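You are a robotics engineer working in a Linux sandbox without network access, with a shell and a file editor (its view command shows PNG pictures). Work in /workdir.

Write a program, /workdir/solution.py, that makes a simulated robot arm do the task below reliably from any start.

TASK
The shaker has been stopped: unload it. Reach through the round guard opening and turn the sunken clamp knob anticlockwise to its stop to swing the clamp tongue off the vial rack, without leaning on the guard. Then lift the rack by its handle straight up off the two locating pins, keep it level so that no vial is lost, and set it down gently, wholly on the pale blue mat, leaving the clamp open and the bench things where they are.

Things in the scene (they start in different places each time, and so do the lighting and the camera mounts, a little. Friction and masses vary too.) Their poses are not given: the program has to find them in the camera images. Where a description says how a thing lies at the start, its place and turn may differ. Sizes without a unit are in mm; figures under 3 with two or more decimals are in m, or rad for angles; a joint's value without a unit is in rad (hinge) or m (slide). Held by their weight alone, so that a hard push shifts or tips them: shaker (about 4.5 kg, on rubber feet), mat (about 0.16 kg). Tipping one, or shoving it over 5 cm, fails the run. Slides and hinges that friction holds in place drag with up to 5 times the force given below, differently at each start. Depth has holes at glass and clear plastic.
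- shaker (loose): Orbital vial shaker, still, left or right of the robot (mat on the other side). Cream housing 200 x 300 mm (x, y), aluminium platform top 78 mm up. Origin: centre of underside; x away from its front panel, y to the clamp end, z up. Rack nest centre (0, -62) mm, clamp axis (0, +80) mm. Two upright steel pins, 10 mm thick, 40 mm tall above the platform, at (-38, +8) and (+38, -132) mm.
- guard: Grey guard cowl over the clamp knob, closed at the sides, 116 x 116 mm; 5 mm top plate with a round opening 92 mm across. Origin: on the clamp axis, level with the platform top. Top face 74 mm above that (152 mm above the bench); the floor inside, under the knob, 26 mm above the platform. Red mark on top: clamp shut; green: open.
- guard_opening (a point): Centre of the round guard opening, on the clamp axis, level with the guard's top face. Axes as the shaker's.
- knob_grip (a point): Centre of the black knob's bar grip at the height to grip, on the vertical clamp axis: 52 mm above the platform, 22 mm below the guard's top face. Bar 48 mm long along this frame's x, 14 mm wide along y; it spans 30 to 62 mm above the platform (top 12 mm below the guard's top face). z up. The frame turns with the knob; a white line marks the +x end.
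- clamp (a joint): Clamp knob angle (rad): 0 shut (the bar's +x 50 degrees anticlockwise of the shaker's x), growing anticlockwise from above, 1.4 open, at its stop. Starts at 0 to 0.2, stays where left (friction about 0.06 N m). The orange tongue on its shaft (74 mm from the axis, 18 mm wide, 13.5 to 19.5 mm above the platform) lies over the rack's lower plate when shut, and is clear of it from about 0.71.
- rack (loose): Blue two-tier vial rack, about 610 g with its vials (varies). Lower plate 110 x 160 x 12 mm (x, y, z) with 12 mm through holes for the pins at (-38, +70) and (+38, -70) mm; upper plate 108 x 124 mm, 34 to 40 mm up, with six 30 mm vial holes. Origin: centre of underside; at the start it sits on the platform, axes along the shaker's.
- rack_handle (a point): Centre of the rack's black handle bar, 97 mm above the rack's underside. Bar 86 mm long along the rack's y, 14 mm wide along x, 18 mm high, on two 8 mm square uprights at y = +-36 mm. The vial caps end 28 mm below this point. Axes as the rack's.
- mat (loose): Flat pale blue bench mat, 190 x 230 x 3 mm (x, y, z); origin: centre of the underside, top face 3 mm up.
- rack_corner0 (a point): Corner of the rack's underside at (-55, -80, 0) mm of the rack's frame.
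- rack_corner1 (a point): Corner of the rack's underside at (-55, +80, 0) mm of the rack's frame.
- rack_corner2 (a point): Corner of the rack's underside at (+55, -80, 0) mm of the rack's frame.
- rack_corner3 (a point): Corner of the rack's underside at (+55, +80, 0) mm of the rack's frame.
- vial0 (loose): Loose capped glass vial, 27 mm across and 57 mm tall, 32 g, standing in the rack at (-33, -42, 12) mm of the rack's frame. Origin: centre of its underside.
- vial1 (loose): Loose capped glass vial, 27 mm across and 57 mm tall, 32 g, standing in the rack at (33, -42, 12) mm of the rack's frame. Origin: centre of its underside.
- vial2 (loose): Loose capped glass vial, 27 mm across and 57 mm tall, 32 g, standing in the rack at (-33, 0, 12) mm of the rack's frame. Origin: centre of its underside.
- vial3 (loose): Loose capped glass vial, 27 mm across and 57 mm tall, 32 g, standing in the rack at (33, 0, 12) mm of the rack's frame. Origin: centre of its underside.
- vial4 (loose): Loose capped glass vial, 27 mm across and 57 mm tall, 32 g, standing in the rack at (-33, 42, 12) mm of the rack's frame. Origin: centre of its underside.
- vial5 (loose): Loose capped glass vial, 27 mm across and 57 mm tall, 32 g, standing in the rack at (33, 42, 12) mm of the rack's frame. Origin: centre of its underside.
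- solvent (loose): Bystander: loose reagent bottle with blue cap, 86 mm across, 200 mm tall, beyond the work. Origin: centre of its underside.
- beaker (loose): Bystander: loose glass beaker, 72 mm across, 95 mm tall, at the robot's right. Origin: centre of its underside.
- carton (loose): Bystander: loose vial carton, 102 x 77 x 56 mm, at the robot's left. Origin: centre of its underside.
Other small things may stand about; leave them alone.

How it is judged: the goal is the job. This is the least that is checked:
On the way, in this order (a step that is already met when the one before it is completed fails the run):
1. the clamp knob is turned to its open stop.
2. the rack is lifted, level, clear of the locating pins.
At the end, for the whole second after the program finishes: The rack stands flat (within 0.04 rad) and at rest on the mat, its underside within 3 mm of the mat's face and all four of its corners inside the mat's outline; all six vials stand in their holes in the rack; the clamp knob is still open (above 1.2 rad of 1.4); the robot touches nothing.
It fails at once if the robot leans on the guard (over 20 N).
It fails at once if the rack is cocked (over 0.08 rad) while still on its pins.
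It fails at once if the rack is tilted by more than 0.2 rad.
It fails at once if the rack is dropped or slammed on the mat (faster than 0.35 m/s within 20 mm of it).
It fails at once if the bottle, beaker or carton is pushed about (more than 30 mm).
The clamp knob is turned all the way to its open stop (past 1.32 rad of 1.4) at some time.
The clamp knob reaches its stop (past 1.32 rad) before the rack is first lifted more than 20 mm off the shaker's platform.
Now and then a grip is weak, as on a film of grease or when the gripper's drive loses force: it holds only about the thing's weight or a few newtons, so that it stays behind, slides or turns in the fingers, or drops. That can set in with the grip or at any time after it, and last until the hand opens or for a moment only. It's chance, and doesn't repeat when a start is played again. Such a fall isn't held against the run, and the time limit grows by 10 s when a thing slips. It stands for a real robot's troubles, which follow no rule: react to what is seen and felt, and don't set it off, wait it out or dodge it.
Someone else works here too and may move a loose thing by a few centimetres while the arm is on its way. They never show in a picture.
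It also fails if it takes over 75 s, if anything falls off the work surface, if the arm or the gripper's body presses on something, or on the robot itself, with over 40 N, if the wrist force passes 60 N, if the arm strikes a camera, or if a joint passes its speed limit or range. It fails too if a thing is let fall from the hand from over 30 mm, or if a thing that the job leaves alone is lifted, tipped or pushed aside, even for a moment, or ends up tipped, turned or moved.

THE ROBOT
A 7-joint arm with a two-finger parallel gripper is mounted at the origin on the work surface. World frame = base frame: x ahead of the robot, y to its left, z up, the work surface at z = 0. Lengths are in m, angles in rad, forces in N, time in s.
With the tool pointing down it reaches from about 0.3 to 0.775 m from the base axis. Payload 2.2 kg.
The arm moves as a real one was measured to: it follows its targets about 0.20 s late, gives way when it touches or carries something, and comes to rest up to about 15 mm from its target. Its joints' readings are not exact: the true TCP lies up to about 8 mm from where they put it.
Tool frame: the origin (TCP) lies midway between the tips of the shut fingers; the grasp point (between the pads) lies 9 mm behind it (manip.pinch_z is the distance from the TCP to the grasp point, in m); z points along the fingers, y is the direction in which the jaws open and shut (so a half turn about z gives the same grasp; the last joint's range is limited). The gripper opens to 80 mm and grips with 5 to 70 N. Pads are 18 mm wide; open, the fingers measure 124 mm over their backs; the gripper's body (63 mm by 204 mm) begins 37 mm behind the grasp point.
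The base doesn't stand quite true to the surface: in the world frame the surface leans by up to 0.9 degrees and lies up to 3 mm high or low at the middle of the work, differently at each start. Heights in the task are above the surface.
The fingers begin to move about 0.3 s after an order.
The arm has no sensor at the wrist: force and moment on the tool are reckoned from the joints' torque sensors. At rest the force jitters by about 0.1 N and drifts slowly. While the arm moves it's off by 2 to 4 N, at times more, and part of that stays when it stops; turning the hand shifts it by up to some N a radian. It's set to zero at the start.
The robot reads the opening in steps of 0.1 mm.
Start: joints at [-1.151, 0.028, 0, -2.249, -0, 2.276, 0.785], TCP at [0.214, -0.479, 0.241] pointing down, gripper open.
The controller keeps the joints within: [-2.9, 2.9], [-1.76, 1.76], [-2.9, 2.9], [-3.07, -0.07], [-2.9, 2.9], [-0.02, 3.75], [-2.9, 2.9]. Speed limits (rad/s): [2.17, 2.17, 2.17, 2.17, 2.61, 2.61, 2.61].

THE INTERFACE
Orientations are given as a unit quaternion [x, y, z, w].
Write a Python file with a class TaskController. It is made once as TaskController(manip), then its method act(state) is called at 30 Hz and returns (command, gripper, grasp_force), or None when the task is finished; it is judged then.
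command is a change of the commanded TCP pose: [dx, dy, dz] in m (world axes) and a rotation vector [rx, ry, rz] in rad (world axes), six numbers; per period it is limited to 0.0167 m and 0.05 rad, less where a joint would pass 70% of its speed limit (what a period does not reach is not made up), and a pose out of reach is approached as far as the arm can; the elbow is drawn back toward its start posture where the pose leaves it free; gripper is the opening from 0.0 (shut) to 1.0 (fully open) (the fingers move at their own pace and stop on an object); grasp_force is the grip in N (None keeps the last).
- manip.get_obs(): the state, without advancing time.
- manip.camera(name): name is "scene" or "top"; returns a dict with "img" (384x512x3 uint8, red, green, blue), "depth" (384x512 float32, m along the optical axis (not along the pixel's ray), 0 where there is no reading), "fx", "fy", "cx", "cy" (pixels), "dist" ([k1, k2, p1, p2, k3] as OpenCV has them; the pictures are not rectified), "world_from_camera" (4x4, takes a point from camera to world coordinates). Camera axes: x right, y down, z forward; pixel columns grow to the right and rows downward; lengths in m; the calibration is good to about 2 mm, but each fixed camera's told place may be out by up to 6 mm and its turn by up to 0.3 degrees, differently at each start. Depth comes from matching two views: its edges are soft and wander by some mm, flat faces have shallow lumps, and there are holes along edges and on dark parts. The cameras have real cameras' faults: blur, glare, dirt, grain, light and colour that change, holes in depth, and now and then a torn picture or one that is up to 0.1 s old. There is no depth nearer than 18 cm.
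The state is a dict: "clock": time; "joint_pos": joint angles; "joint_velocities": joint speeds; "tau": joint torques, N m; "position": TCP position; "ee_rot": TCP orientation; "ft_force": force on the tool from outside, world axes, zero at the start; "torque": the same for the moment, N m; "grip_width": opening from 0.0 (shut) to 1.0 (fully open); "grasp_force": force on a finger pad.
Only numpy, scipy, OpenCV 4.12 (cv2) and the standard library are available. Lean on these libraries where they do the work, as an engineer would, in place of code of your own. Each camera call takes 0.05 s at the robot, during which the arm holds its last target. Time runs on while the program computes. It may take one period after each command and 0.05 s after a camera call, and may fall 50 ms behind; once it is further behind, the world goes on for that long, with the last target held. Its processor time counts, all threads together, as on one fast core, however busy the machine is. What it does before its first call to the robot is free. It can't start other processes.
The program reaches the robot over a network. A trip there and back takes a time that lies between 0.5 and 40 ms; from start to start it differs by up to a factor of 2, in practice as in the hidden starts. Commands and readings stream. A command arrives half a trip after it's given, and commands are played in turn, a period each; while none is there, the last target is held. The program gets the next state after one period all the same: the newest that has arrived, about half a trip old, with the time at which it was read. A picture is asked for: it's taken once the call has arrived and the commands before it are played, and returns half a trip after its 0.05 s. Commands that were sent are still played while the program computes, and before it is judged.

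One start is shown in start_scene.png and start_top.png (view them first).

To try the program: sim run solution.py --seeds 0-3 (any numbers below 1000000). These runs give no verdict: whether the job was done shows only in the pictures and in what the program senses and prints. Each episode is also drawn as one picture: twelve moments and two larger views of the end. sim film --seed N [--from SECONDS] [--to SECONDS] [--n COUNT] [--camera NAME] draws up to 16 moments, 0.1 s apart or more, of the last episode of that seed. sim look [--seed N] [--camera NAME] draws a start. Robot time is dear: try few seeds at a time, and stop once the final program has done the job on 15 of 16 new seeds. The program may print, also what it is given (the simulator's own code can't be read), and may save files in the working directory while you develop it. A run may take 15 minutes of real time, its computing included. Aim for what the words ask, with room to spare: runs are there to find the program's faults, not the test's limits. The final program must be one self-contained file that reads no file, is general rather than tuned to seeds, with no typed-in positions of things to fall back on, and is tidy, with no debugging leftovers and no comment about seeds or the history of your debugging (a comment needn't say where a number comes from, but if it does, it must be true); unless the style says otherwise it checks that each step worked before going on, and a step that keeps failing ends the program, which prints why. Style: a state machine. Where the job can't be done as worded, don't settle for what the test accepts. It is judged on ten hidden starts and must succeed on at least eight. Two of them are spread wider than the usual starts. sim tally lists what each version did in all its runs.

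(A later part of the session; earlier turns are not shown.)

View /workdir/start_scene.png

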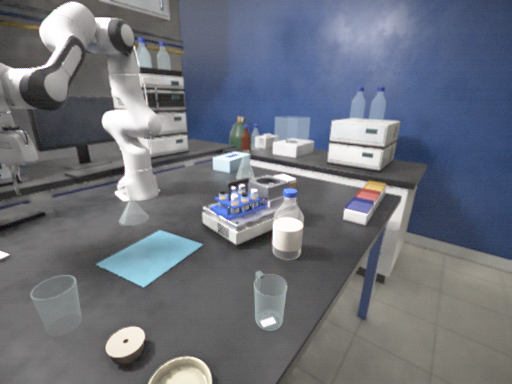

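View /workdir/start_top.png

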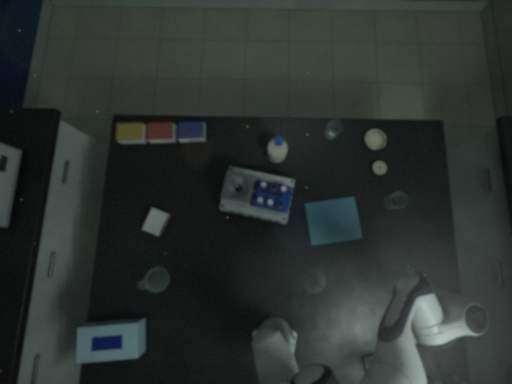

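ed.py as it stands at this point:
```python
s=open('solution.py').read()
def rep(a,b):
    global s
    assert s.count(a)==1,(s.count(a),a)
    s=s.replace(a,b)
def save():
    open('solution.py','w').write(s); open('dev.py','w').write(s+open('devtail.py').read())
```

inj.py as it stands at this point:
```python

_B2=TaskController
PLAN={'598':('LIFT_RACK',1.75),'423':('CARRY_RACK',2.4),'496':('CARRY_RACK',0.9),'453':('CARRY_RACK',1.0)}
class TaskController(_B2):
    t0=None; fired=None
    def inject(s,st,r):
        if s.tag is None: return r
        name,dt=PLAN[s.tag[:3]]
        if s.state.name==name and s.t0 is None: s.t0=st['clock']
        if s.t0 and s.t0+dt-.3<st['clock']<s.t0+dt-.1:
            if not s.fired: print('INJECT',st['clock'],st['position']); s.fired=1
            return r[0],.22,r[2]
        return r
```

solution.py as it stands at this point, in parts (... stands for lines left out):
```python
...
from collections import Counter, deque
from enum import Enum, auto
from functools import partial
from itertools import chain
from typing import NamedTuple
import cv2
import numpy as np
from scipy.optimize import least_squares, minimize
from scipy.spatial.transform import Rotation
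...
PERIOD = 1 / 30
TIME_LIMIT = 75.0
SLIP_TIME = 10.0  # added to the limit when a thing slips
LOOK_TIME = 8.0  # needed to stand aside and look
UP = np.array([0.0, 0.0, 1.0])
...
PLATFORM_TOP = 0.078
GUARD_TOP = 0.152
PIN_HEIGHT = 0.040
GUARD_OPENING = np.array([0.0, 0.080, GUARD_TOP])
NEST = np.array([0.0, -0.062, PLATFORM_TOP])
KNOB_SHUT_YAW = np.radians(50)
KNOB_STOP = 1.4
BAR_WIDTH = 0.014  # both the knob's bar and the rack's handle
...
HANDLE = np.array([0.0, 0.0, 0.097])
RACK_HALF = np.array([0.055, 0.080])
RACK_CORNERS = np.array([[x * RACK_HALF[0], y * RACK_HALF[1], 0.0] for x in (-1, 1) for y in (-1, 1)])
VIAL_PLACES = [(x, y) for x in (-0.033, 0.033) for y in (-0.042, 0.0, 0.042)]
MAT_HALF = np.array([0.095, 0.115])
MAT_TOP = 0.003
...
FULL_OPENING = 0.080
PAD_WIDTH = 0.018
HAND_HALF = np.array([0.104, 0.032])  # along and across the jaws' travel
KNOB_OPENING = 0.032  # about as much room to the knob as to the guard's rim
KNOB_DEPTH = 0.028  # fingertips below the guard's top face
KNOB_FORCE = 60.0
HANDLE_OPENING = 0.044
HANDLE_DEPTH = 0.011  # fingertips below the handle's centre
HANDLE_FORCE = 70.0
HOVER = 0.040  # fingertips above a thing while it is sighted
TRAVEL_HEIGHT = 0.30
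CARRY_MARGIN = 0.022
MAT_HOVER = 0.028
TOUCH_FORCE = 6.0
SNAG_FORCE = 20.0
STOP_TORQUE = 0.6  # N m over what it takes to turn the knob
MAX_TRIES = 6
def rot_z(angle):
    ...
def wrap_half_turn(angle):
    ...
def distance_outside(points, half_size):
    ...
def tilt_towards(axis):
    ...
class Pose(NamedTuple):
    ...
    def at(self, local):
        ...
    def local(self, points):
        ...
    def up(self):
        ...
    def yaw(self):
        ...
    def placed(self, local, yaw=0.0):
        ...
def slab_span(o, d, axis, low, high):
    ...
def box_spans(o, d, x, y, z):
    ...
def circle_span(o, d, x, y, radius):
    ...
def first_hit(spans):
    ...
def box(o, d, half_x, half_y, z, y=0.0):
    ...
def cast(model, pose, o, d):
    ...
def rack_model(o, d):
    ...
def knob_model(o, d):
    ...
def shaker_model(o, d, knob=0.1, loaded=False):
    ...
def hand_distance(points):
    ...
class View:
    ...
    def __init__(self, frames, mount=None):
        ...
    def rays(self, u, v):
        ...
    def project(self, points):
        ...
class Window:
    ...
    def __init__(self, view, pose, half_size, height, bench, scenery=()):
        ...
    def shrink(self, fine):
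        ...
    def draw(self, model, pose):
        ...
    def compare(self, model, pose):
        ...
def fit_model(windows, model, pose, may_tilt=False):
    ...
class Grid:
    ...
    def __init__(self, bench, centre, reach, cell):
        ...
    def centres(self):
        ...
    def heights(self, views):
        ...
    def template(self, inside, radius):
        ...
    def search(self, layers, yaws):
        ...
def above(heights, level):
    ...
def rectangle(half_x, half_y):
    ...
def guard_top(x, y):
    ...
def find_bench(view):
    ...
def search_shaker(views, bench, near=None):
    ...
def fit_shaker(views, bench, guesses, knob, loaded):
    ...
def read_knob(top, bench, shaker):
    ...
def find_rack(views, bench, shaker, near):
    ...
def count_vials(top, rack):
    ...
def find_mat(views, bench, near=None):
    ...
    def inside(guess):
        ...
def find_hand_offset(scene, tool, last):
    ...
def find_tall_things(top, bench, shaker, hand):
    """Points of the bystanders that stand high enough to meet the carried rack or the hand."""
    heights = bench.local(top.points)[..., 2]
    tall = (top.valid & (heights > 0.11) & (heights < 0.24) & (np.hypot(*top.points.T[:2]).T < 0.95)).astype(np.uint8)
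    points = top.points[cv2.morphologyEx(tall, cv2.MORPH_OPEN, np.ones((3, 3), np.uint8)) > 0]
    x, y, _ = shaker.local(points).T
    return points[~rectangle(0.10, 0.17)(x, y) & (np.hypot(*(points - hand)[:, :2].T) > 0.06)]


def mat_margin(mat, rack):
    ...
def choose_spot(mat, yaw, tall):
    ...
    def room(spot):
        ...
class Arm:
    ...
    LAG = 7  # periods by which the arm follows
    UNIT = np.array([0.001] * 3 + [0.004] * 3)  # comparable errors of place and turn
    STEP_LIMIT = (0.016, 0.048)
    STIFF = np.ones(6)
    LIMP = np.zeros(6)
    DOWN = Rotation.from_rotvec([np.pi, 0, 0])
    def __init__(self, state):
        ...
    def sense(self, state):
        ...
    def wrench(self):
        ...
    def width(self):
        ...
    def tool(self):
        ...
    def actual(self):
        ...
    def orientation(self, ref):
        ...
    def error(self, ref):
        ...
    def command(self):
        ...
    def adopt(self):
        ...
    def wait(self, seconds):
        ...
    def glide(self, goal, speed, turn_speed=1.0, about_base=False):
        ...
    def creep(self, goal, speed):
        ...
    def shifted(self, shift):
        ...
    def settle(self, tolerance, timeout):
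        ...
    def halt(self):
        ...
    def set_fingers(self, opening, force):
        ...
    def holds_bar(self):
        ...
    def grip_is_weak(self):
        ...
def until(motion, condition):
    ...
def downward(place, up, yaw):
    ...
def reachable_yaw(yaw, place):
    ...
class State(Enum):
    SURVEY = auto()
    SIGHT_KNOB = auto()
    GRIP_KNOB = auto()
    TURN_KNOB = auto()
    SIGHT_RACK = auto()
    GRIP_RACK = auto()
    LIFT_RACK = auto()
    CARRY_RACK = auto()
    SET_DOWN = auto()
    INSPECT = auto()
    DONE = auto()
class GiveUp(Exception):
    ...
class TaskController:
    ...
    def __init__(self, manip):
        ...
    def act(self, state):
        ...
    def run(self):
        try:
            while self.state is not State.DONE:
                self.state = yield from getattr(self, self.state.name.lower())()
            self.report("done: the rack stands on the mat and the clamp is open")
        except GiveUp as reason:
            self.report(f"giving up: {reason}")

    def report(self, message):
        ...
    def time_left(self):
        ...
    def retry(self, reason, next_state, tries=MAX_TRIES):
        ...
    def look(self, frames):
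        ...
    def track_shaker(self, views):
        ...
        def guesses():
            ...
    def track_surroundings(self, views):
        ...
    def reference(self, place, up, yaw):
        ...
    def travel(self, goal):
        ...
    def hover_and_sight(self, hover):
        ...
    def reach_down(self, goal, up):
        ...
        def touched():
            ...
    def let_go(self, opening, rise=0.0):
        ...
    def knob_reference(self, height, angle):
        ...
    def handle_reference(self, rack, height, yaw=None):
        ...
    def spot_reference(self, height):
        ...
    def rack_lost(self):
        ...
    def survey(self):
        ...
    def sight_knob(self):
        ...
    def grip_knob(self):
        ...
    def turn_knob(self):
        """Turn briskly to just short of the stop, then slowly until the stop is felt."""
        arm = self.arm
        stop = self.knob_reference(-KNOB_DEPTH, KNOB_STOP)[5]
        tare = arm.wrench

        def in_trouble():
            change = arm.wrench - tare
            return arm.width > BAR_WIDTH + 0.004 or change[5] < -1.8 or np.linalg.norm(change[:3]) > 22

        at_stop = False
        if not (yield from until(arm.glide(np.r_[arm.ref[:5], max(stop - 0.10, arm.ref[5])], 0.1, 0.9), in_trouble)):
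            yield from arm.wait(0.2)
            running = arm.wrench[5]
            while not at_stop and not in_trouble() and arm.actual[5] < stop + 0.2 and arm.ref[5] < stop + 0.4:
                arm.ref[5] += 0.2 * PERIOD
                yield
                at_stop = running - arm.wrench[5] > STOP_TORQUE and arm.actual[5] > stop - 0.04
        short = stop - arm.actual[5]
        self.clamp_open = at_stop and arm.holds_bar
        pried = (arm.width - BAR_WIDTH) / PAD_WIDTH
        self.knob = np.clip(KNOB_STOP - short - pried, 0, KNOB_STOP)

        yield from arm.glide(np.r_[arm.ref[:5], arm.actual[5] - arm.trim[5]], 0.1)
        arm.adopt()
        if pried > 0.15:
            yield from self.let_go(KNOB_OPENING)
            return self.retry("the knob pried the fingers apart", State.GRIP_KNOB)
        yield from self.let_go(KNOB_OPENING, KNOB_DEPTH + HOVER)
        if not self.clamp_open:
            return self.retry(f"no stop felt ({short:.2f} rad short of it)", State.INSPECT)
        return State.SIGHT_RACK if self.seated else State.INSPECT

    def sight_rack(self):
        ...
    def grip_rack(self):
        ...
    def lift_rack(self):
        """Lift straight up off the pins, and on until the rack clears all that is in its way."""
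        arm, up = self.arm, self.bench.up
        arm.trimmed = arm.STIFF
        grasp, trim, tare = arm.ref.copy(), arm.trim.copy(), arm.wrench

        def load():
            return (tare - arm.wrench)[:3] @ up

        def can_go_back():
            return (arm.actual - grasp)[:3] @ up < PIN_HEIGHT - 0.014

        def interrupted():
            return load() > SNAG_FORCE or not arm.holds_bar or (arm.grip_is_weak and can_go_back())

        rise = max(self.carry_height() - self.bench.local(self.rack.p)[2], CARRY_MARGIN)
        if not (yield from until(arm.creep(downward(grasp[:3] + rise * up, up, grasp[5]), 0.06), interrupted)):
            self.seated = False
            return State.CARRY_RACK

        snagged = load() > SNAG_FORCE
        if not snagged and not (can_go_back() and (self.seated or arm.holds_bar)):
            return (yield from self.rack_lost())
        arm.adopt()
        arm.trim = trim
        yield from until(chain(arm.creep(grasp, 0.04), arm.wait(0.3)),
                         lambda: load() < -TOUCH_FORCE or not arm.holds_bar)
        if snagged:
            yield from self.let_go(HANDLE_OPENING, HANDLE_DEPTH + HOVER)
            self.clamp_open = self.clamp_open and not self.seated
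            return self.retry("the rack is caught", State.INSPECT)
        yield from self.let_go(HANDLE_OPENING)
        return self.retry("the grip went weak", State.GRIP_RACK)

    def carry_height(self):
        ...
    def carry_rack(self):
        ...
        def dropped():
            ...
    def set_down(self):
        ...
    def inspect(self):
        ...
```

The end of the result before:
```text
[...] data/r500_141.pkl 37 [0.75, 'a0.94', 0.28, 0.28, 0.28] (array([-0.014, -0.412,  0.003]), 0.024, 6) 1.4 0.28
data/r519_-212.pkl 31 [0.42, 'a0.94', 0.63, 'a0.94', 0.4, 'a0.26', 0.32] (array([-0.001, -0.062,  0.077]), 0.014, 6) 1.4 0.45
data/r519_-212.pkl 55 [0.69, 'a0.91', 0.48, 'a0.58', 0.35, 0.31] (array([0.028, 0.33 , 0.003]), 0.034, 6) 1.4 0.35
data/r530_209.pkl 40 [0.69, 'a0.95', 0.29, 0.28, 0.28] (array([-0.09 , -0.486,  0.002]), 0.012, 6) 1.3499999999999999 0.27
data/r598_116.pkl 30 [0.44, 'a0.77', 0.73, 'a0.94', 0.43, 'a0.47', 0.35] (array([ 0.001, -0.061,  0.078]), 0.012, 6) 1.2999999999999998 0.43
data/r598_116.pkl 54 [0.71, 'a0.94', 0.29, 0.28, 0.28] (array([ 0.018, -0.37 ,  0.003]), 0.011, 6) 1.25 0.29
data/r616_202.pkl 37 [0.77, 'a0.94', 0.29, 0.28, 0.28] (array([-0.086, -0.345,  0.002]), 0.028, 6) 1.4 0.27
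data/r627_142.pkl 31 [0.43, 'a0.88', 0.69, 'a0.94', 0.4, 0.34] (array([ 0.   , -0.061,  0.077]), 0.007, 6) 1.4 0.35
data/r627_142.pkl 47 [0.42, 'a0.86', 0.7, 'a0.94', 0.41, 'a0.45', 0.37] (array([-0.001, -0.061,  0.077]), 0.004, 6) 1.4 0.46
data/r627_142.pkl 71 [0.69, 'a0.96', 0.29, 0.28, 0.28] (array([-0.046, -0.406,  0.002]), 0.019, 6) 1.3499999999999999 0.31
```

```bash
cd /workdir; python3 - <<'E'
from ed import *
rep("(points - hand)[:, :2].T) > 0.06","(points - hand)[:, :2].T) > 0.12")
save()
E
cat > inj.py <<'E'

_B2=TaskController
class TaskController(_B2):
    t0=None; fired=None; shifted=False; weak=0
    def inject(s,st,r):
        if s.tag is None: return r
        if s.tag[:3]=='453':
            y=s.shaker.local(st['position']+s.hand_offset)[1]
            if s.state.name=='CARRY_RACK' and s.t0 is None: s.t0=st['clock']
            if s.t0 and s.t0+.35<st['clock']<s.t0+.55: return r[0],.22,r[2]
            return r
        if not s.shifted:
            s.shifted=True; s.shaker=s.shaker.placed([.025,-.028,0],.12)
        if s.state.name=='TURN_KNOB' and not s.failures[State.TURN_KNOB]: return r[0],r[1],12.
        if s.state.name=='LIFT_RACK':
            if s.t0 is None: s.t0=st['clock']
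            if not s.failures[State.LIFT_RACK] and st['clock']>s.t0+.4: return r[0],r[1],10.
        return r
E
cat dev.py inj.py > dev2.py; sim run dev2.py --seeds 4,7 | cut -c1-230
```

```text
seed 4: ran (59.59 s, 1.76 s of it while the program computed)
  peaks (forces smoothed over 0.04 s; joint_speed as a share of its limit): {'wrist_N': 12.13, 'joint_speed': 0.52}
  printed:
    tag 627_142
      0.0 SIGHT_KNOB off [0. 0. 0.] shk [627.4 142.1   6.4] -0.210 mat [ 494.8 -247.3] -0.19 tipK [-277.7 -632.7   53.2] w 80.0 f 0 knob 0.100 [0.97, 0.95]
    [  6.1 s] SIGHT_KNOB: the shaker has been moved; following it
      8.7 GRIP_KNOB  off [-8.4  1.3 -1.2] shk [626.9 142.4   6.1] -0.211 mat [ 494.8 -247.3] -0.19 tipK [ 0.5 -0.1 37.8] w 31.9 f 0 knob 0.100 [0.94, 0.95]
     12.0 TURN_KNOB  off [-8.4  1.3 -1.2] shk [626.9 142.4   6.1] -0.211 mat [ 494.8 -247.3] -0.19 tipK [ -0.4   0.2 -32.3] w 13.6 f 60 knob 0.100 []
    [ 18.8 s] TURN_KNOB: no stop felt (-0.20 rad short of it); trying again
     18.8 INSPECT    off [-8.4  1.3 -1.2] shk [626.9 142.4   6.1] -0.211 mat [ 494.8 -247.3] -0.19 tipK [  3.4 141.6   9.6] w 31.9 f 0 knob 1.400 []
     21.5 SIGHT_KNOB off [-8.4  1.3 -1.2] shk [627.  142.4   6.5] -0.215 mat [ 494.8 -247.3] -0.19 tipK [-324.2  128.8  112.5] w 31.9 f 0 knob 1.400 [0.95]
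     27.0 GRIP_KNOB  off [-7.   1.  -1.2] shk [627.  142.5   6.4] -0.211 mat [ 494.8 -247.3] -0.19 tipK [-0.1  0.7 39.4] w 31.9 f 0 knob 1.400 [0.95]
     31.9 TURN_KNOB  off [-7.   1.  -1.2] shk [627.  142.5   6.4] -0.211 mat [ 494.8 -247.3] -0.19 tipK [  1.7   1.7 -28.2] w 13.6 f 60 knob 1.400 []
     35.4 SIGHT_RACK off [-7.   1.  -1.2] shk [627.  142.5   6.4] -0.211 mat [ 494.8 -247.3] -0.19 tipK [ 2.2  2.2 34.7] w 31.9 f 0 knob 1.400 []
     39.8 GRIP_RACK  off [-8.3  2.9 -0.7] shk [626.8 142.1   6.8] -0.211 mat [ 495.8 -246.5] -0.20 tipK [ 0.8 -0.1 38.6] w 44.0 f 0 knob 1.400 [0.95]
     42.3 LIFT_RACK  off [-8.3  2.9 -0.7] shk [626.8 142.1   6.8] -0.211 mat [ 495.8 -246.5] -0.20 tipK [  0.1  -0.2 -13.4] w 13.5 f 70 knob 1.400 []
    [ 43.9 s] LIFT_RACK: the grip went weak; trying again
     43.9 GRIP_RACK  off [-8.3  2.9 -0.7] shk [626.8 142.1   6.8] -0.211 mat [ 495.8 -246.5] -0.20 tipK [  0.1  -0.3 -13.4] w 43.0 f 0 knob 1.400 []
     45.2 LIFT_RACK  off [-8.3  2.9 -0.7] shk [626.8 142.1   6.8] -0.211 mat [ 495.8 -246.5] -0.20 tipK [  0.1  -0.1 -13.4] w 13.5 f 70 knob 1.400 []
     46.8 CARRY_RACK off [-8.3  2.9 -0.7] shk [626.8 142.1   6.8] -0.211 mat [ 495.8 -246.5] -0.20 tipK [-1.1 -0.2 39.7] w 13.5 f 70 knob 1.400 []
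     50.0 SET_DOWN   off [-8.3  2.9 -0.7] shk [626.8 142.1   6.8] -0.211 mat [ 498.9 -247.1] -0.19 tipK [ -47.3 -347.5  -62. ] w 13.5 f 70 knob 1.400 []
     54.5 INSPECT    off [-8.3  2.9 -0.7] shk [626.8 142.1   6.8] -0.211 mat [ 498.9 -247.1] -0.19 tipK [-10.1   1.7  35.7] w 44.0 f 0 knob 1.400 []
    [ 57.3 s] DONE: done: the rack stands on the mat and the clamp is open
     57.3 DONE       off [-8.3  2.9 -0.7] shk [626.5 142.3   6.9] -0.214 mat [ 494.6 -246.8] -0.20 tipK [-243.6 -185.   187.4] w 44.0 f 0 knob 1.400 [0.96, 0.96]
    rack in mat [ 0.5  2.8 -1. ] margin 31.6
seed 7: ran (52.48 s, 1.52 s of it while the program computed)
  peaks (forces smoothed over 0.04 s; joint_speed as a share of its limit): {'wrist_N': 7.19, 'joint_speed': 0.34}
  printed:
    tag 453_-258
      0.0 SIGHT_KNOB off [0. 0. 0.] shk [ 453.4 -258.4   -1. ] -0.144 mat [498.5 327. ] 0.20 tipK [-205.  -187.4   70.2] w 80.0 f 0 knob 0.100 [0.97, 0.97]
      7.0 GRIP_KNOB  off [-4.6  3.8 -2.7] shk [ 453.6 -258.4   -0.9] -0.142 mat [498.5 327. ] 0.20 tipK [-0.  -0.2 40.3] w 31.9 f 0 knob 0.100 [0.96]
      9.9 TURN_KNOB  off [-4.6  3.8 -2.7] shk [ 453.6 -258.4   -0.9] -0.142 mat [498.5 327. ] 0.20 tipK [  0.3  -0.4 -30.8] w 14.0 f 56 knob 0.100 []
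     15.9 SIGHT_RACK off [-4.6  3.8 -2.7] shk [ 453.6 -258.4   -0.9] -0.142 mat [498.5 327. ] 0.20 tipK [ 0.7 -0.5 35. ] w 31.9 f 0 knob 1.400 []
     20.3 GRIP_RACK  off [-3.8  4.9 -3.2] shk [ 453.4 -258.4   -0.9] -0.142 mat [498.6 329.4] 0.20 tipK [-2.4  1.4 40. ] w 44.0 f 0 knob 1.400 [0.97]
     22.9 LIFT_RACK  off [-3.8  4.9 -3.2] shk [ 453.4 -258.4   -0.9] -0.142 mat [498.6 329.4] 0.20 tipK [  0.8  -0.4 -13.5] w 13.5 f 70 knob 1.400 []
     25.0 CARRY_RACK off [-3.8  4.9 -3.2] shk [ 453.4 -258.4   -0.9] -0.142 mat [498.6 329.4] 0.20 tipK [ 1.1 -0.6 78.8] w 13.5 f 70 knob 1.400 []
    [ 28.2 s] CARRY_RACK: the rack slipped out of the fingers; trying again
     28.2 INSPECT    off [-3.8  4.9 -3.2] shk [ 453.4 -258.4   -0.9] -0.142 mat [498.6 329.4] 0.20 tipK [ -0.8   2.4 195.4] w 44.0 f 0 knob 1.400 []
     30.1 SIGHT_RACK off [-3.8  4.9 -3.2] shk [ 453.4 -258.7   -0.5] -0.142 mat [498.6 329.3] 0.20 tipK [-200.3 -214.7  147.7] w 44.0 f 0 knob 1.400 [0.92, 0.0, 0.46, 0.95]
     34.8 GRIP_RACK  off [-4.4  2.3 -2.2] shk [ 453.4 -258.5   -0.7] -0.143 mat [498.7 329.3] 0.20 tipK [-0.1  0.7 39.5] w 44.0 f 0 knob 1.400 [0.94]
     38.0 LIFT_RACK  off [-4.4  2.3 -2.2] shk [ 453.4 -258.5   -0.7] -0.143 mat [498.7 329.3] 0.20 tipK [ -0.5  -0.1 -12.8] w 13.5 f 70 knob 1.400 []
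     38.9 CARRY_RACK off [-4.4  2.3 -2.2] shk [ 453.4 -258.5   -0.7] -0.143 mat [498.7 329.3] 0.20 tipK [ -0.1  -0.3 -10.8] w 13.5 f 70 knob 1.400 []
     42.7 SET_DOWN   off [-4.4  2.3 -2.2] shk [ 453.4 -258.5   -0.7] -0.143 mat [502.3 326.9] 0.18 tipK [  12.1  553.3 -139.8] w 13.5 f 70 knob 1.400 []
     47.2 INSPECT    off [-4.4  2.3 -2.2] shk [ 453.4 -258.5   -0.7] -0.143 mat [502.3 326.9] 0.18 tipK [-4.   2.8 34.9] w 44.0 f 0 knob 1.400 []
    [ 50.1 s] DONE: done: the rack stands on the mat and the clamp is open
     50.1 DONE       off [-4.4  2.3 -2.2] shk [ 453.5 -258.6   -0.6] -0.142 mat [499.5 329.1] 0.20 tipK [-302.   133.5  191.6] w 44.0 f 0 knob 1.400 [0.98, 0.94]
    rack in mat [ 5.3 -7.4 -1.2] margin 26.1
seed 4 drawn, picture: /workdir/pics/film_24_4.png
seed 7 drawn, picture: /workdir/pics/film_24_7.png
2 run
```

```bash
cd /workdir; python3 - <<'E'
from ed import *
a=s.index('        def can_go_back():');b=s.index('        snagged = load()')
rep(s[a:b],'''        def risen():
            return (arm.actual - grasp)[:3] @ up

        def can_go_back():
            return risen() < PIN_HEIGHT - 0.014

        def interrupted():
            return load() > SNAG_FORCE or not arm.holds_bar or (arm.grip_is_weak and can_go_back())

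        rise = max(self.carry_height() - self.bench.local(self.rack.p)[2], CARRY_MARGIN)
        lift = chain(arm.creep(downward(grasp[:3] + rise * up, up, grasp[5]), 0.06), arm.wait(2.0))
        yield from until(lift, lambda: interrupted() or risen() > rise - 0.005)
        if not interrupted():
            if risen() < rise - 0.012:
                raise GiveUp("the arm does not rise with the rack")
            self.seated = False
            return State.CARRY_RACK

''')
rep('''        self.knob = np.clip(KNOB_STOP - short - pried, 0, KNOB_STOP)
''','''        self.knob = np.clip(KNOB_STOP - short - pried, 0, KNOB_STOP)
        gave_way = not self.clamp_open and (pried > 0.15 or arm.grip_is_weak)
''')
rep('''        if pried > 0.15:
''','''        if gave_way:
''')
rep('"the knob pried the fingers apart"','"the grip on the knob gave way"')
rep('''f"no stop felt ({short:.2f} rad short of it)"''','''f"no stop felt with the hand turned to {KNOB_STOP - short:.2f} rad"''')
rep('''            self.report("done: the rack stands on the mat and the clamp is open")''','''            self.report(f"the clamp is open and the full rack stands on the mat, "
                        f"{1000 * mat_margin(self.mat, self.rack):.0f} mm inside its edge")''')
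save()
E
sed -n '/^class Arm/,$p' solution.py; awk 'length>120' solution.py
```

```text
class Arm:
    """Leads the tool along a reference and trims away the error that joint friction leaves.

    The reference is (x, y, z, tilt about x, tilt about y, yaw) of the downward tool.
    Motions are generators that advance by one period at each step.
    """

    LAG = 7  # periods by which the arm follows
    UNIT = np.array([0.001] * 3 + [0.004] * 3)  # comparable errors of place and turn
    STEP_LIMIT = (0.016, 0.048)
    STIFF = np.ones(6)
    LIMP = np.zeros(6)
    DOWN = Rotation.from_rotvec([np.pi, 0, 0])

    def __init__(self, state):
        self.state = state
        self.sent_p, self.sent_R = np.array(state["position"]), Rotation.from_quat(state["ee_rot"])
        self.ref = np.r_[self.sent_p, 0, 0, Pose((self.sent_R * self.DOWN).as_matrix(), self.sent_p).yaw]
        self.past = deque([self.ref.copy()], maxlen=self.LAG)
        self.wrenches = deque(maxlen=4)
        self.trim, self.trimmed = np.zeros(6), self.STIFF
        self.opening, self.grip_force = FULL_OPENING, 20.0

    def sense(self, state):
        self.state = state
        self.wrenches.append(np.r_[state["ft_force"], state["torque"]])

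    @property
    def wrench(self):
        return np.mean(self.wrenches, 0)

    @property
    def width(self):
        return self.state["grip_width"] * FULL_OPENING

    @property
    def tool(self):
        return Pose(Rotation.from_quat(self.state["ee_rot"]).as_matrix(), np.array(self.state["position"]))

    @property
    def actual(self):
        """The measured pose, in the form of the reference."""
        return self.ref - self.error(self.ref)

    def orientation(self, ref):
        return Rotation.from_rotvec([ref[3], ref[4], 0]) * Rotation.from_rotvec(ref[5] * UP) * self.DOWN

    def error(self, ref):
        turn = self.orientation(ref) * Rotation.from_quat(self.state["ee_rot"]).inv()
        return np.r_[ref[:3] - self.state["position"], turn.as_rotvec()]

    def command(self):
        self.past.append(self.ref.copy())
        error = self.error(self.past[0]) / self.UNIT
        rate = 2.5 * error.clip(-4, 4) + 2.0 * np.tanh(error)
        self.trim = (self.trim + PERIOD * self.trimmed * rate * self.UNIT).clip(-40 * self.UNIT, 40 * self.UNIT)
        target_R = Rotation.from_rotvec(self.trim[3:]) * self.orientation(self.ref)
        shift, turn = (step * min(1, limit / max(np.linalg.norm(step), 1e-9)) for step, limit in zip(
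            (self.ref[:3] + self.trim[:3] - self.sent_p, (target_R * self.sent_R.inv()).as_rotvec()),
            self.STEP_LIMIT))
        self.sent_p, self.sent_R = self.sent_p + shift, Rotation.from_rotvec(turn) * self.sent_R
        return np.r_[shift, turn], self.opening / FULL_OPENING, self.grip_force

    def adopt(self):
        """Make the measured pose the reference, without changing what is commanded."""
        actual = self.actual
        self.trim += self.ref - actual
        self.ref = actual
        self.past.clear()

    def wait(self, seconds):
        for _ in range(round(seconds / PERIOD)):
            yield

    def glide(self, goal, speed, turn_speed=1.0, about_base=False):
        """A smooth move with the given peak speeds: straight, or in an arc about the base."""
        start, goal = self.ref.copy(), np.array(goal, float)
        distance = np.linalg.norm((goal - start)[:3])
        seconds = max(1.57 * distance / speed, 1.57 * np.linalg.norm((goal - start)[3:]) / turn_speed,
                      np.sqrt(4.9 * distance / 0.8), 0.2)
        if about_base:
            start, goal = (np.r_[np.hypot(*p[:2]), np.arctan2(p[1], p[0]), p[2:]] for p in (start, goal))
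        for share in np.linspace(0, 1, int(seconds / PERIOD) + 2)[1:]:
            self.ref = start + (goal - start) * (1 - np.cos(np.pi * share)) / 2
            if about_base:
                self.ref[:2] = self.ref[0] * np.cos(self.ref[1]), self.ref[0] * np.sin(self.ref[1])
            yield

    def creep(self, goal, speed):
        """A straight move up or down that slows while friction holds the tool off its line."""
        start, pace, done = self.ref.copy(), 0.0, 0.0
        distance = max(np.linalg.norm((goal - start) * [1, 1, 1, 0.1, 0.1, 0.1]), 0.001)
        while done < distance:
            astray = np.hypot(*self.error(self.past[0] if self.past else self.ref)[:2])
            pace = min(speed * np.clip(1.5 - astray / 0.002, 0.25, 1), pace + 0.08 * PERIOD,
                       0.008 + np.sqrt(0.15 * (distance - done)))
            done = min(done + pace * PERIOD, distance)
            self.ref = start + (goal - start) * done / distance
            yield

    def shifted(self, shift):
        return self.ref + np.r_[shift, 0, 0, 0]

    def settle(self, tolerance, timeout):
        """Wait until the tool has stayed within `tolerance` of its reference for a moment."""
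        calm = 0
        for _ in self.wait(timeout):
            error = self.error(self.ref)
            good = np.hypot(*error[:2]) < tolerance and abs(error[2]) < 0.004 and abs(error[3:]).max() < 0.015
            calm = calm + 1 if good else 0
            if calm >= 6:
                return
            yield

    def halt(self):
        """Let the arm come to rest, and keep it still so that it can be photographed."""
        yield from self.wait(0.25)
        error = self.error(self.ref)
        if np.linalg.norm(error[:3]) > 0.02 or np.linalg.norm(error[3:]) > 0.1:
            # More than friction explains: the controller has cut commands short, so make them up.
            self.sent_p, self.sent_R = self.sent_p - error[:3], Rotation.from_rotvec(-error[3:]) * self.sent_R
            yield from self.wait(0.8)
        self.trimmed = self.LIMP
        for _ in self.wait(1.0):
            yield
            if np.abs(self.state["joint_velocities"])[[1, 3, 5]].max() < 0.008:
                break
        self.trimmed = self.STIFF

    def set_fingers(self, opening, force):
        """Order an opening and wait until the fingers have reached it or stopped."""
        self.opening, self.grip_force = opening, force
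        widths = deque(maxlen=6)
        for tick, _ in enumerate(self.wait(2.5)):
            yield
            widths.append(self.width)
            if abs(self.width - opening) < 0.001 or (tick * PERIOD > 0.6 and np.ptp(widths) < 0.00025):
                return

    @property
    def holds_bar(self):
        return abs(self.width - BAR_WIDTH) < 0.003

    @property
    def grip_is_weak(self):
        return self.state["grasp_force"] < 0.7 * self.grip_force


def until(motion, condition):
    """Run a motion, breaking it off when the condition is met; gives whether it was."""
    for _ in motion:
        yield
        if condition():
            return True
    return False


def downward(place, up, yaw):
    """The arm reference that points the tool against the direction `up`."""
    return np.r_[place, tilt_towards(up)[:2], yaw]


def reachable_yaw(yaw, place):
    """Of the yaws a half turn apart, the one that keeps the last joint well inside its range."""
    middle = np.arctan2(place[1], place[0]) + 1.3
    return middle + wrap_half_turn(yaw - middle)


# ----------------------------------------------------------------------- state machine

class State(Enum):
    SURVEY = auto()
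    SIGHT_KNOB = auto()
    GRIP_KNOB = auto()
    TURN_KNOB = auto()
    SIGHT_RACK = auto()
    GRIP_RACK = auto()
    LIFT_RACK = auto()
    CARRY_RACK = auto()
    SET_DOWN = auto()
    INSPECT = auto()
    DONE = auto()


class GiveUp(Exception):
    """The job can't be finished; the message says why."""


class TaskController:
    """Each state is a generator method of the same name that returns the next state."""

    def __init__(self, manip):
        self.manip = manip
        self.arm = None
        self.state = State.SURVEY
        self.failures = Counter()
        self.machine = self.run()

        self.top_mount = None  # the top camera's pose, brought into line with the scene camera
        self.hand_offset = np.zeros(3)
        self.bench = self.shaker = self.rack = self.mat = None
        self.tall = np.empty((0, 3))
        self.knob = 0.1
        self.clamp_open = False
        self.seated = True  # the rack is down on its pins
        self.slipped = False

    def act(self, state):
        self.arm = self.arm or Arm(state)
        self.arm.sense(state)
        try:
            next(self.machine)
        except StopIteration:
            return None
        return self.arm.command()

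    def run(self):
        try:
            while self.state is not State.DONE:
                self.state = yield from getattr(self, self.state.name.lower())()
            self.report(f"the clamp is open and the full rack stands on the mat, "
                        f"{1000 * mat_margin(self.mat, self.rack):.0f} mm inside its edge")
        except GiveUp as reason:
            self.report(f"giving up: {reason}")

    def report(self, message):
        print(f"[{self.arm.state['clock']:5.1f} s] {self.state.name}: {message}")

    def time_left(self):
        return TIME_LIMIT + SLIP_TIME * self.slipped - self.arm.state["clock"]

    def retry(self, reason, next_state, tries=MAX_TRIES):
        """Note that the present step failed, and give up if it keeps failing."""
        self.failures[self.state] += 1
        if self.failures[self.state] >= tries:
            raise GiveUp(f"{reason} (failure {self.failures[self.state]} of this step)")
        if self.time_left() < LOOK_TIME:
            raise GiveUp(f"{reason}, and time is up")
        self.report(f"{reason}; trying again")
        return next_state

    # Looking

    def look(self, frames):
        """The (top, scene) views."""
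        shots = [(self.manip.camera("top"), self.manip.camera("scene")) for _ in range(frames)]
        return [View(series, mount) for series, mount in zip(zip(*shots), (self.top_mount, None))]

    def track_shaker(self, views):
        """Update the shaker's pose, and the rack's with it while seated; False if it is not found."""
        def guesses():
            yield self.shaker
            yield search_shaker(views, self.bench, self.shaker)

        shaker = fit_shaker(views, self.bench, guesses(), self.knob, self.seated)
        if shaker is None:
            return False
        self.shaker = shaker
        if self.seated:
            self.rack = shaker.placed(NEST)
        return True

    def track_surroundings(self, views):
        """Update the mat's pose and the tall bystanders; False if the mat is not found."""
        tall = find_tall_things(views[0], self.bench, self.shaker, self.arm.tool.p)
        self.tall = np.vstack([self.tall, tall])
        mat = find_mat(views, self.bench, self.mat)
        self.mat = mat or self.mat
        return mat is not None

    # Moving

    def reference(self, place, up, yaw):
        """The arm reference that brings the fingertips to a place seen by the cameras."""
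        return downward(place - self.hand_offset, up, yaw)

    def travel(self, goal):
        """Go to a reference, over the top of everything if it is far."""
        arm = self.arm
        arm.trimmed = arm.STIFF
        if np.hypot(*(goal - arm.ref)[:2]) > 0.17:
            yield from arm.glide(arm.shifted((TRAVEL_HEIGHT - arm.ref[2]) * UP), 0.3)
            yield from arm.glide(np.r_[goal[:2], TRAVEL_HEIGHT, goal[3:]], 0.5, 1.3, about_base=True)
        elif goal[2] > arm.ref[2] + 0.01:
            yield from arm.glide(arm.shifted((goal[2] - arm.ref[2]) * UP), 0.2)
        elif goal[2] < arm.ref[2] - 0.03:
            yield from arm.glide(np.r_[goal[:2], arm.ref[2], goal[3:]], 0.25)
        yield from arm.glide(goal, 0.25)

    def hover_and_sight(self, hover):
        """Bring the hand to the reference `hover()`, measured anew from there; gives a fault or None."""
        arm = self.arm
        for _ in range(MAX_TRIES):
            yield from self.travel(hover())
            yield from arm.halt()
            views = self.look(4)
            offset = find_hand_offset(views[1], arm.tool, self.hand_offset)
            if offset is None:
                return "the hand can't be made out"
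            self.hand_offset, before = offset, self.shaker
            if not self.track_shaker(views):
                return "the shaker can't be made out"
            if np.linalg.norm(self.shaker.at(GUARD_OPENING) - before.at(GUARD_OPENING)) < 0.008:
                if self.clamp_open:
                    self.track_surroundings(views)
                yield from arm.glide(hover(), 0.05)
                yield from arm.settle(0.0015, 1.5)
                return None
            self.report("the shaker has been moved; following it")
        return "the shaker does not stay put"

    def reach_down(self, goal, up):
        """Lower the open fingers to a reference; if they are hindered, back off and give False."""
        arm = self.arm
        arm.trimmed = arm.STIFF
        tare = arm.wrench

        def touched():
            force = (arm.wrench - tare)[:3]
            return force @ up > TOUCH_FORCE or np.linalg.norm(force) > 1.5 * TOUCH_FORCE

        hindered = ((yield from until(arm.creep(goal, 0.05), touched))
                    or (yield from until(arm.settle(0.0012, 1.5), touched)))
        if hindered or (abs(arm.error(goal)[:3]) > [0.003, 0.003, 0.006]).any():
            arm.ref[2] = arm.actual[2]
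            yield from arm.creep(goal + np.r_[(KNOB_DEPTH + HOVER) * up, 0, 0, 0], 0.1)
            return False
        return True

    def let_go(self, opening, rise=0.0):
        """Open the fingers and draw them straight up."""
        arm = self.arm
        arm.trimmed = arm.LIMP
        yield from arm.set_fingers(opening, 20.0)
        if arm.width < opening - 0.006:
            raise GiveUp("the fingers don't open")
        arm.trimmed = arm.STIFF
        if rise:
            yield from arm.creep(arm.shifted(rise * self.bench.up), 0.12)

    def knob_reference(self, height, angle):
        opening = self.shaker.at(GUARD_OPENING + height * UP)
        halfway = reachable_yaw(self.shaker.yaw + KNOB_SHUT_YAW + KNOB_STOP / 2, opening)
        return self.reference(opening, self.shaker.up, halfway + angle - KNOB_STOP / 2)

    def handle_reference(self, rack, height, yaw=None):
        place = rack.at(HANDLE + height * UP)
        across = rack.yaw + np.pi / 2
        yaw = reachable_yaw(across, place) if yaw is None else yaw + wrap_half_turn(across - yaw)
        return self.reference(place, rack.up, yaw)

    def spot_reference(self, height):
        """The reference that holds the gripped rack at a height over its place on the mat."""
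        spot = choose_spot(self.mat, self.arm.ref[5] - np.pi / 2, self.tall)
        return self.handle_reference(spot, height - HANDLE_DEPTH, self.arm.ref[5])

    def rack_lost(self):
        """Clear the hand after the rack has slipped from it, to go and look for the rack."""
        arm = self.arm
        self.rack = self.bench.placed(self.bench.local(arm.tool.p) * [1, 1, 0], arm.ref[5] - np.pi / 2)
        self.seated, self.slipped = False, True
        arm.ref = arm.actual
        yield from self.let_go(HANDLE_OPENING, HOVER)
        return self.retry("the rack slipped out of the fingers", State.INSPECT)

    # States

    def survey(self):
        """Find everything, and bring the two cameras into agreement on the shaker and the bench."""
        yield
        top, scene = self.look(4)
        top_bench, self.bench = find_bench(top), find_bench(scene)
        in_top = fit_shaker([top], top_bench, [search_shaker([top], top_bench)], self.knob, True)
        if in_top is None:
            return self.retry("no shaker in the top view", State.SURVEY)
        guess = self.bench.placed(top_bench.local(in_top.p), in_top.yaw)
        self.shaker = fit_shaker([scene], self.bench, [guess], self.knob, True)
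        if self.shaker is None:
            return self.retry("no shaker in the scene view", State.SURVEY)
        self.rack = self.shaker.placed(NEST)
        if not self.track_surroundings([top, scene]):
            return self.retry("no mat in view", State.SURVEY)
        turn = self.bench.R @ top_bench.R.T
        pivot = GUARD_OPENING * [0, 0.5, 0.7]
        self.top_mount = Pose(turn @ top.pose.R, self.shaker.at(pivot) + turn @ (top.pose.p - in_top.at(pivot)))
        return State.SIGHT_KNOB

    def sight_knob(self):
        """Line the fingers up over the guard's opening."""
        self.arm.opening = KNOB_OPENING
        fault = yield from self.hover_and_sight(lambda: self.knob_reference(HOVER, self.knob))
        return self.retry(fault, State.INSPECT) if fault else State.GRIP_KNOB

    def grip_knob(self):
        """Reach through the opening and close on the knob's bar, letting the bar centre the hand."""
        arm = self.arm
        if not (yield from self.reach_down(self.knob_reference(-KNOB_DEPTH, self.knob), self.shaker.up)):
            return self.retry("the fingers were hindered on the way in", State.INSPECT)
        arm.trimmed = arm.LIMP
        yield from arm.set_fingers(0.0, KNOB_FORCE)
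        if not arm.holds_bar:
            width = arm.width
            yield from self.let_go(KNOB_OPENING, KNOB_DEPTH + HOVER)
            return self.retry(f"the fingers closed to {1000 * width:.1f} mm, not on the bar", State.INSPECT)
        return State.TURN_KNOB

    def turn_knob(self):
        """Turn briskly to just short of the stop, then slowly until the stop is felt."""
        arm = self.arm
        stop = self.knob_reference(-KNOB_DEPTH, KNOB_STOP)[5]
        tare = arm.wrench

        def in_trouble():
            change = arm.wrench - tare
            return arm.width > BAR_WIDTH + 0.004 or change[5] < -1.8 or np.linalg.norm(change[:3]) > 22

        at_stop = False
        if not (yield from until(arm.glide(np.r_[arm.ref[:5], max(stop - 0.10, arm.ref[5])], 0.1, 0.9), in_trouble)):
            yield from arm.wait(0.2)
            running = arm.wrench[5]
            while not at_stop and not in_trouble() and arm.actual[5] < stop + 0.2 and arm.ref[5] < stop + 0.4:
                arm.ref[5] += 0.2 * PERIOD
                yield
                at_stop = running - arm.wrench[5] > STOP_TORQUE and arm.actual[5] > stop - 0.04
        short = stop - arm.actual[5]
        self.clamp_open = at_stop and arm.holds_bar
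        pried = (arm.width - BAR_WIDTH) / PAD_WIDTH
        self.knob = np.clip(KNOB_STOP - short - pried, 0, KNOB_STOP)
        gave_way = not self.clamp_open and (pried > 0.15 or arm.grip_is_weak)

        yield from arm.glide(np.r_[arm.ref[:5], arm.actual[5] - arm.trim[5]], 0.1)
        arm.adopt()
        if gave_way:
            yield from self.let_go(KNOB_OPENING)
            return self.retry("the grip on the knob gave way", State.GRIP_KNOB)
        yield from self.let_go(KNOB_OPENING, KNOB_DEPTH + HOVER)
        if not self.clamp_open:
            return self.retry(f"no stop felt with the hand turned to {KNOB_STOP - short:.2f} rad", State.INSPECT)
        return State.SIGHT_RACK if self.seated else State.INSPECT

    def sight_rack(self):
        """Line the fingers up over the rack's handle."""
        self.arm.opening = HANDLE_OPENING
        fault = yield from self.hover_and_sight(lambda: self.handle_reference(self.rack, HOVER))
        return self.retry(fault, State.INSPECT) if fault else State.GRIP_RACK

    def grip_rack(self):
        """Close on the middle of the handle, letting the handle centre the hand."""
        arm = self.arm
        if not (yield from self.reach_down(self.handle_reference(self.rack, -HANDLE_DEPTH), self.rack.up)):
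            return self.retry("the fingers were hindered on the way down", State.INSPECT)
        arm.trimmed = arm.LIMP
        yield from arm.set_fingers(0.0, HANDLE_FORCE)
        if not arm.holds_bar:
            width = arm.width
            yield from self.let_go(HANDLE_OPENING, HANDLE_DEPTH + HOVER)
            return self.retry(f"the fingers closed to {1000 * width:.1f} mm, not on the handle", State.INSPECT)
        arm.adopt()
        return State.LIFT_RACK

    def lift_rack(self):
        """Lift straight up off the pins, and on until the rack clears all that is in its way."""
        arm, up = self.arm, self.bench.up
        arm.trimmed = arm.STIFF
        grasp, trim, tare = arm.ref.copy(), arm.trim.copy(), arm.wrench

        def load():
            return (tare - arm.wrench)[:3] @ up

        def risen():
            return (arm.actual - grasp)[:3] @ up

        def can_go_back():
            return risen() < PIN_HEIGHT - 0.014

        def interrupted():
            return load() > SNAG_FORCE or not arm.holds_bar or (arm.grip_is_weak and can_go_back())

        rise = max(self.carry_height() - self.bench.local(self.rack.p)[2], CARRY_MARGIN)
        lift = chain(arm.creep(downward(grasp[:3] + rise * up, up, grasp[5]), 0.06), arm.wait(2.0))
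        yield from until(lift, lambda: interrupted() or risen() > rise - 0.005)
        if not interrupted():
            if risen() < rise - 0.012:
                raise GiveUp("the arm does not rise with the rack")
            self.seated = False
            return State.CARRY_RACK

        snagged = load() > SNAG_FORCE
        if not snagged and not (can_go_back() and (self.seated or arm.holds_bar)):
            return (yield from self.rack_lost())
        arm.adopt()
        arm.trim = trim
        yield from until(chain(arm.creep(grasp, 0.04), arm.wait(0.3)),
                         lambda: load() < -TOUCH_FORCE or not arm.holds_bar)
        if snagged:
            yield from self.let_go(HANDLE_OPENING, HANDLE_DEPTH + HOVER)
            self.clamp_open = self.clamp_open and not self.seated
            return self.retry("the rack is caught", State.INSPECT)
        yield from self.let_go(HANDLE_OPENING)
        return self.retry("the grip went weak", State.GRIP_RACK)

    def carry_height(self):
        """How high the rack's underside must be on the way to the mat."""
        if mat_margin(self.mat, self.rack) > -0.04 and self.bench.local(self.rack.p)[2] < 0.02:
            return MAT_HOVER
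        guard = [GUARD_OPENING + [x, y, 0] for x in np.linspace(-0.058, 0.058, 5) for y in (-0.058, 0.058)]
        points = np.vstack([self.tall, self.shaker.at(guard)])
        gaps = np.array([distance_outside((points - place) @ self.rack.R, RACK_HALF)
                         for place in np.linspace(self.rack.p, self.mat.p, 20)])
        in_the_way = gaps[1:].min(0) < np.minimum(gaps[0] + 0.003, 0.03)
        return self.bench.local(points[in_the_way])[:, 2].max(initial=PLATFORM_TOP + PIN_HEIGHT) + CARRY_MARGIN

    def carry_rack(self):
        """Carry the rack level to just above the mat, and make sure that the mat is still there."""
        arm = self.arm

        def dropped():
            return not arm.holds_bar

        goal = self.spot_reference(MAT_HOVER)
        height = (arm.ref - goal)[:3] @ self.bench.up
        for leg, speed in ((goal + np.r_[height * self.bench.up, 0, 0, 0], 0.45), (goal, 0.22)):
            if (yield from until(arm.glide(leg, speed), dropped)):
                return (yield from self.rack_lost())
        for _ in range(MAX_TRIES):
            yield from arm.wait(0.3)
            mat = find_mat(self.look(2), self.bench, self.mat)
            yield
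            if dropped():
                return (yield from self.rack_lost())
            if mat is None:
                continue
            moved, self.mat = np.linalg.norm(mat.p - self.mat.p) > 0.012, mat
            yield from arm.glide(self.spot_reference(MAT_HOVER), 0.1, 0.5)
            if not moved:
                return State.SET_DOWN
            self.report("the mat has been moved; following it")
        self.report("the mat can't be made out under the rack; using its last known place")
        return State.SET_DOWN

    def set_down(self):
        """Lower slowly until the mat takes the rack's weight, then let go."""
        arm, up = self.arm, self.bench.up
        yield from arm.wait(0.2)
        start, hanging = arm.ref.copy(), arm.wrench
        while (arm.wrench - hanging)[:3] @ up < TOUCH_FORCE:
            if not arm.holds_bar:
                return (yield from self.rack_lost())
            if (start - arm.ref)[:3] @ up > MAT_HOVER + 0.03:
                yield from arm.glide(start, 0.05)
                return self.retry("the mat was not felt under the rack", State.SET_DOWN)
            arm.ref[:3] -= 0.025 * PERIOD * up
            yield
        arm.trimmed = arm.LIMP
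        yield from arm.wait(0.2)
        arm.adopt()
        self.rack = self.bench.placed(self.bench.local(arm.tool.p) * [1, 1, 0], arm.ref[5] - np.pi / 2)
        yield from self.let_go(HANDLE_OPENING, HANDLE_DEPTH + HOVER)
        if self.time_left() < LOOK_TIME:
            raise GiveUp("the rack is set down, but there is no time left to check it")
        return State.INSPECT

    def inspect(self):
        """Stand aside, look at everything and decide what is left to do."""
        arm = self.arm
        rack_bearing, shaker_bearing = (np.arctan2(p[1], p[0]) for p in (self.rack.p, self.shaker.p))
        apart = rack_bearing - shaker_bearing
        side = np.sign(apart if abs(apart) > 0.3 else rack_bearing) * (-1) ** self.failures[State.INSPECT]
        bearing = rack_bearing + 0.55 * side
        aside = [0.45 * np.cos(bearing), 0.45 * np.sin(bearing), TRAVEL_HEIGHT]
        yield from self.travel(downward(aside, UP, arm.ref[5] + bearing - np.arctan2(arm.ref[1], arm.ref[0])))
        yield from arm.wait(0.2)

        views = self.look(4)
        if not self.track_shaker(views):
            return self.retry("the shaker can't be made out", State.INSPECT)
        knob = read_knob(views[0], self.bench, self.shaker)
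        if knob is not None and (not self.clamp_open or knob < KNOB_STOP - 0.3):
            self.knob, self.clamp_open = knob, False
        if not self.clamp_open:
            return State.SIGHT_KNOB

        rack = find_rack(views, self.bench, self.shaker, self.rack)
        if rack is None:
            return self.retry("no upright rack can be made out", State.INSPECT)
        mat_seen = self.track_surroundings(views)
        tilt = np.arccos(min(rack.up @ self.bench.up, 1))
        self.seated = np.linalg.norm(rack.p - self.shaker.at(NEST)) < 0.008 and tilt < 0.08
        if tilt < 0.08:
            rack = self.bench.placed(self.bench.local(rack.p), rack.yaw)
        self.rack = self.shaker.placed(NEST) if self.seated else rack

        if tilt < 0.08 and mat_margin(self.mat, rack) > 0.005 and abs(self.mat.local(rack.p)[2]) < 0.01:
            if not mat_seen:
                return self.retry("the mat can't be made out", State.INSPECT)
            vials = count_vials(views[0], rack)
            if vials < len(VIAL_PLACES):
                return self.retry(f"only {vials} vials are seen in the rack", State.INSPECT, tries=2)
            return State.DONE
        return State.SIGHT_RACK
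```

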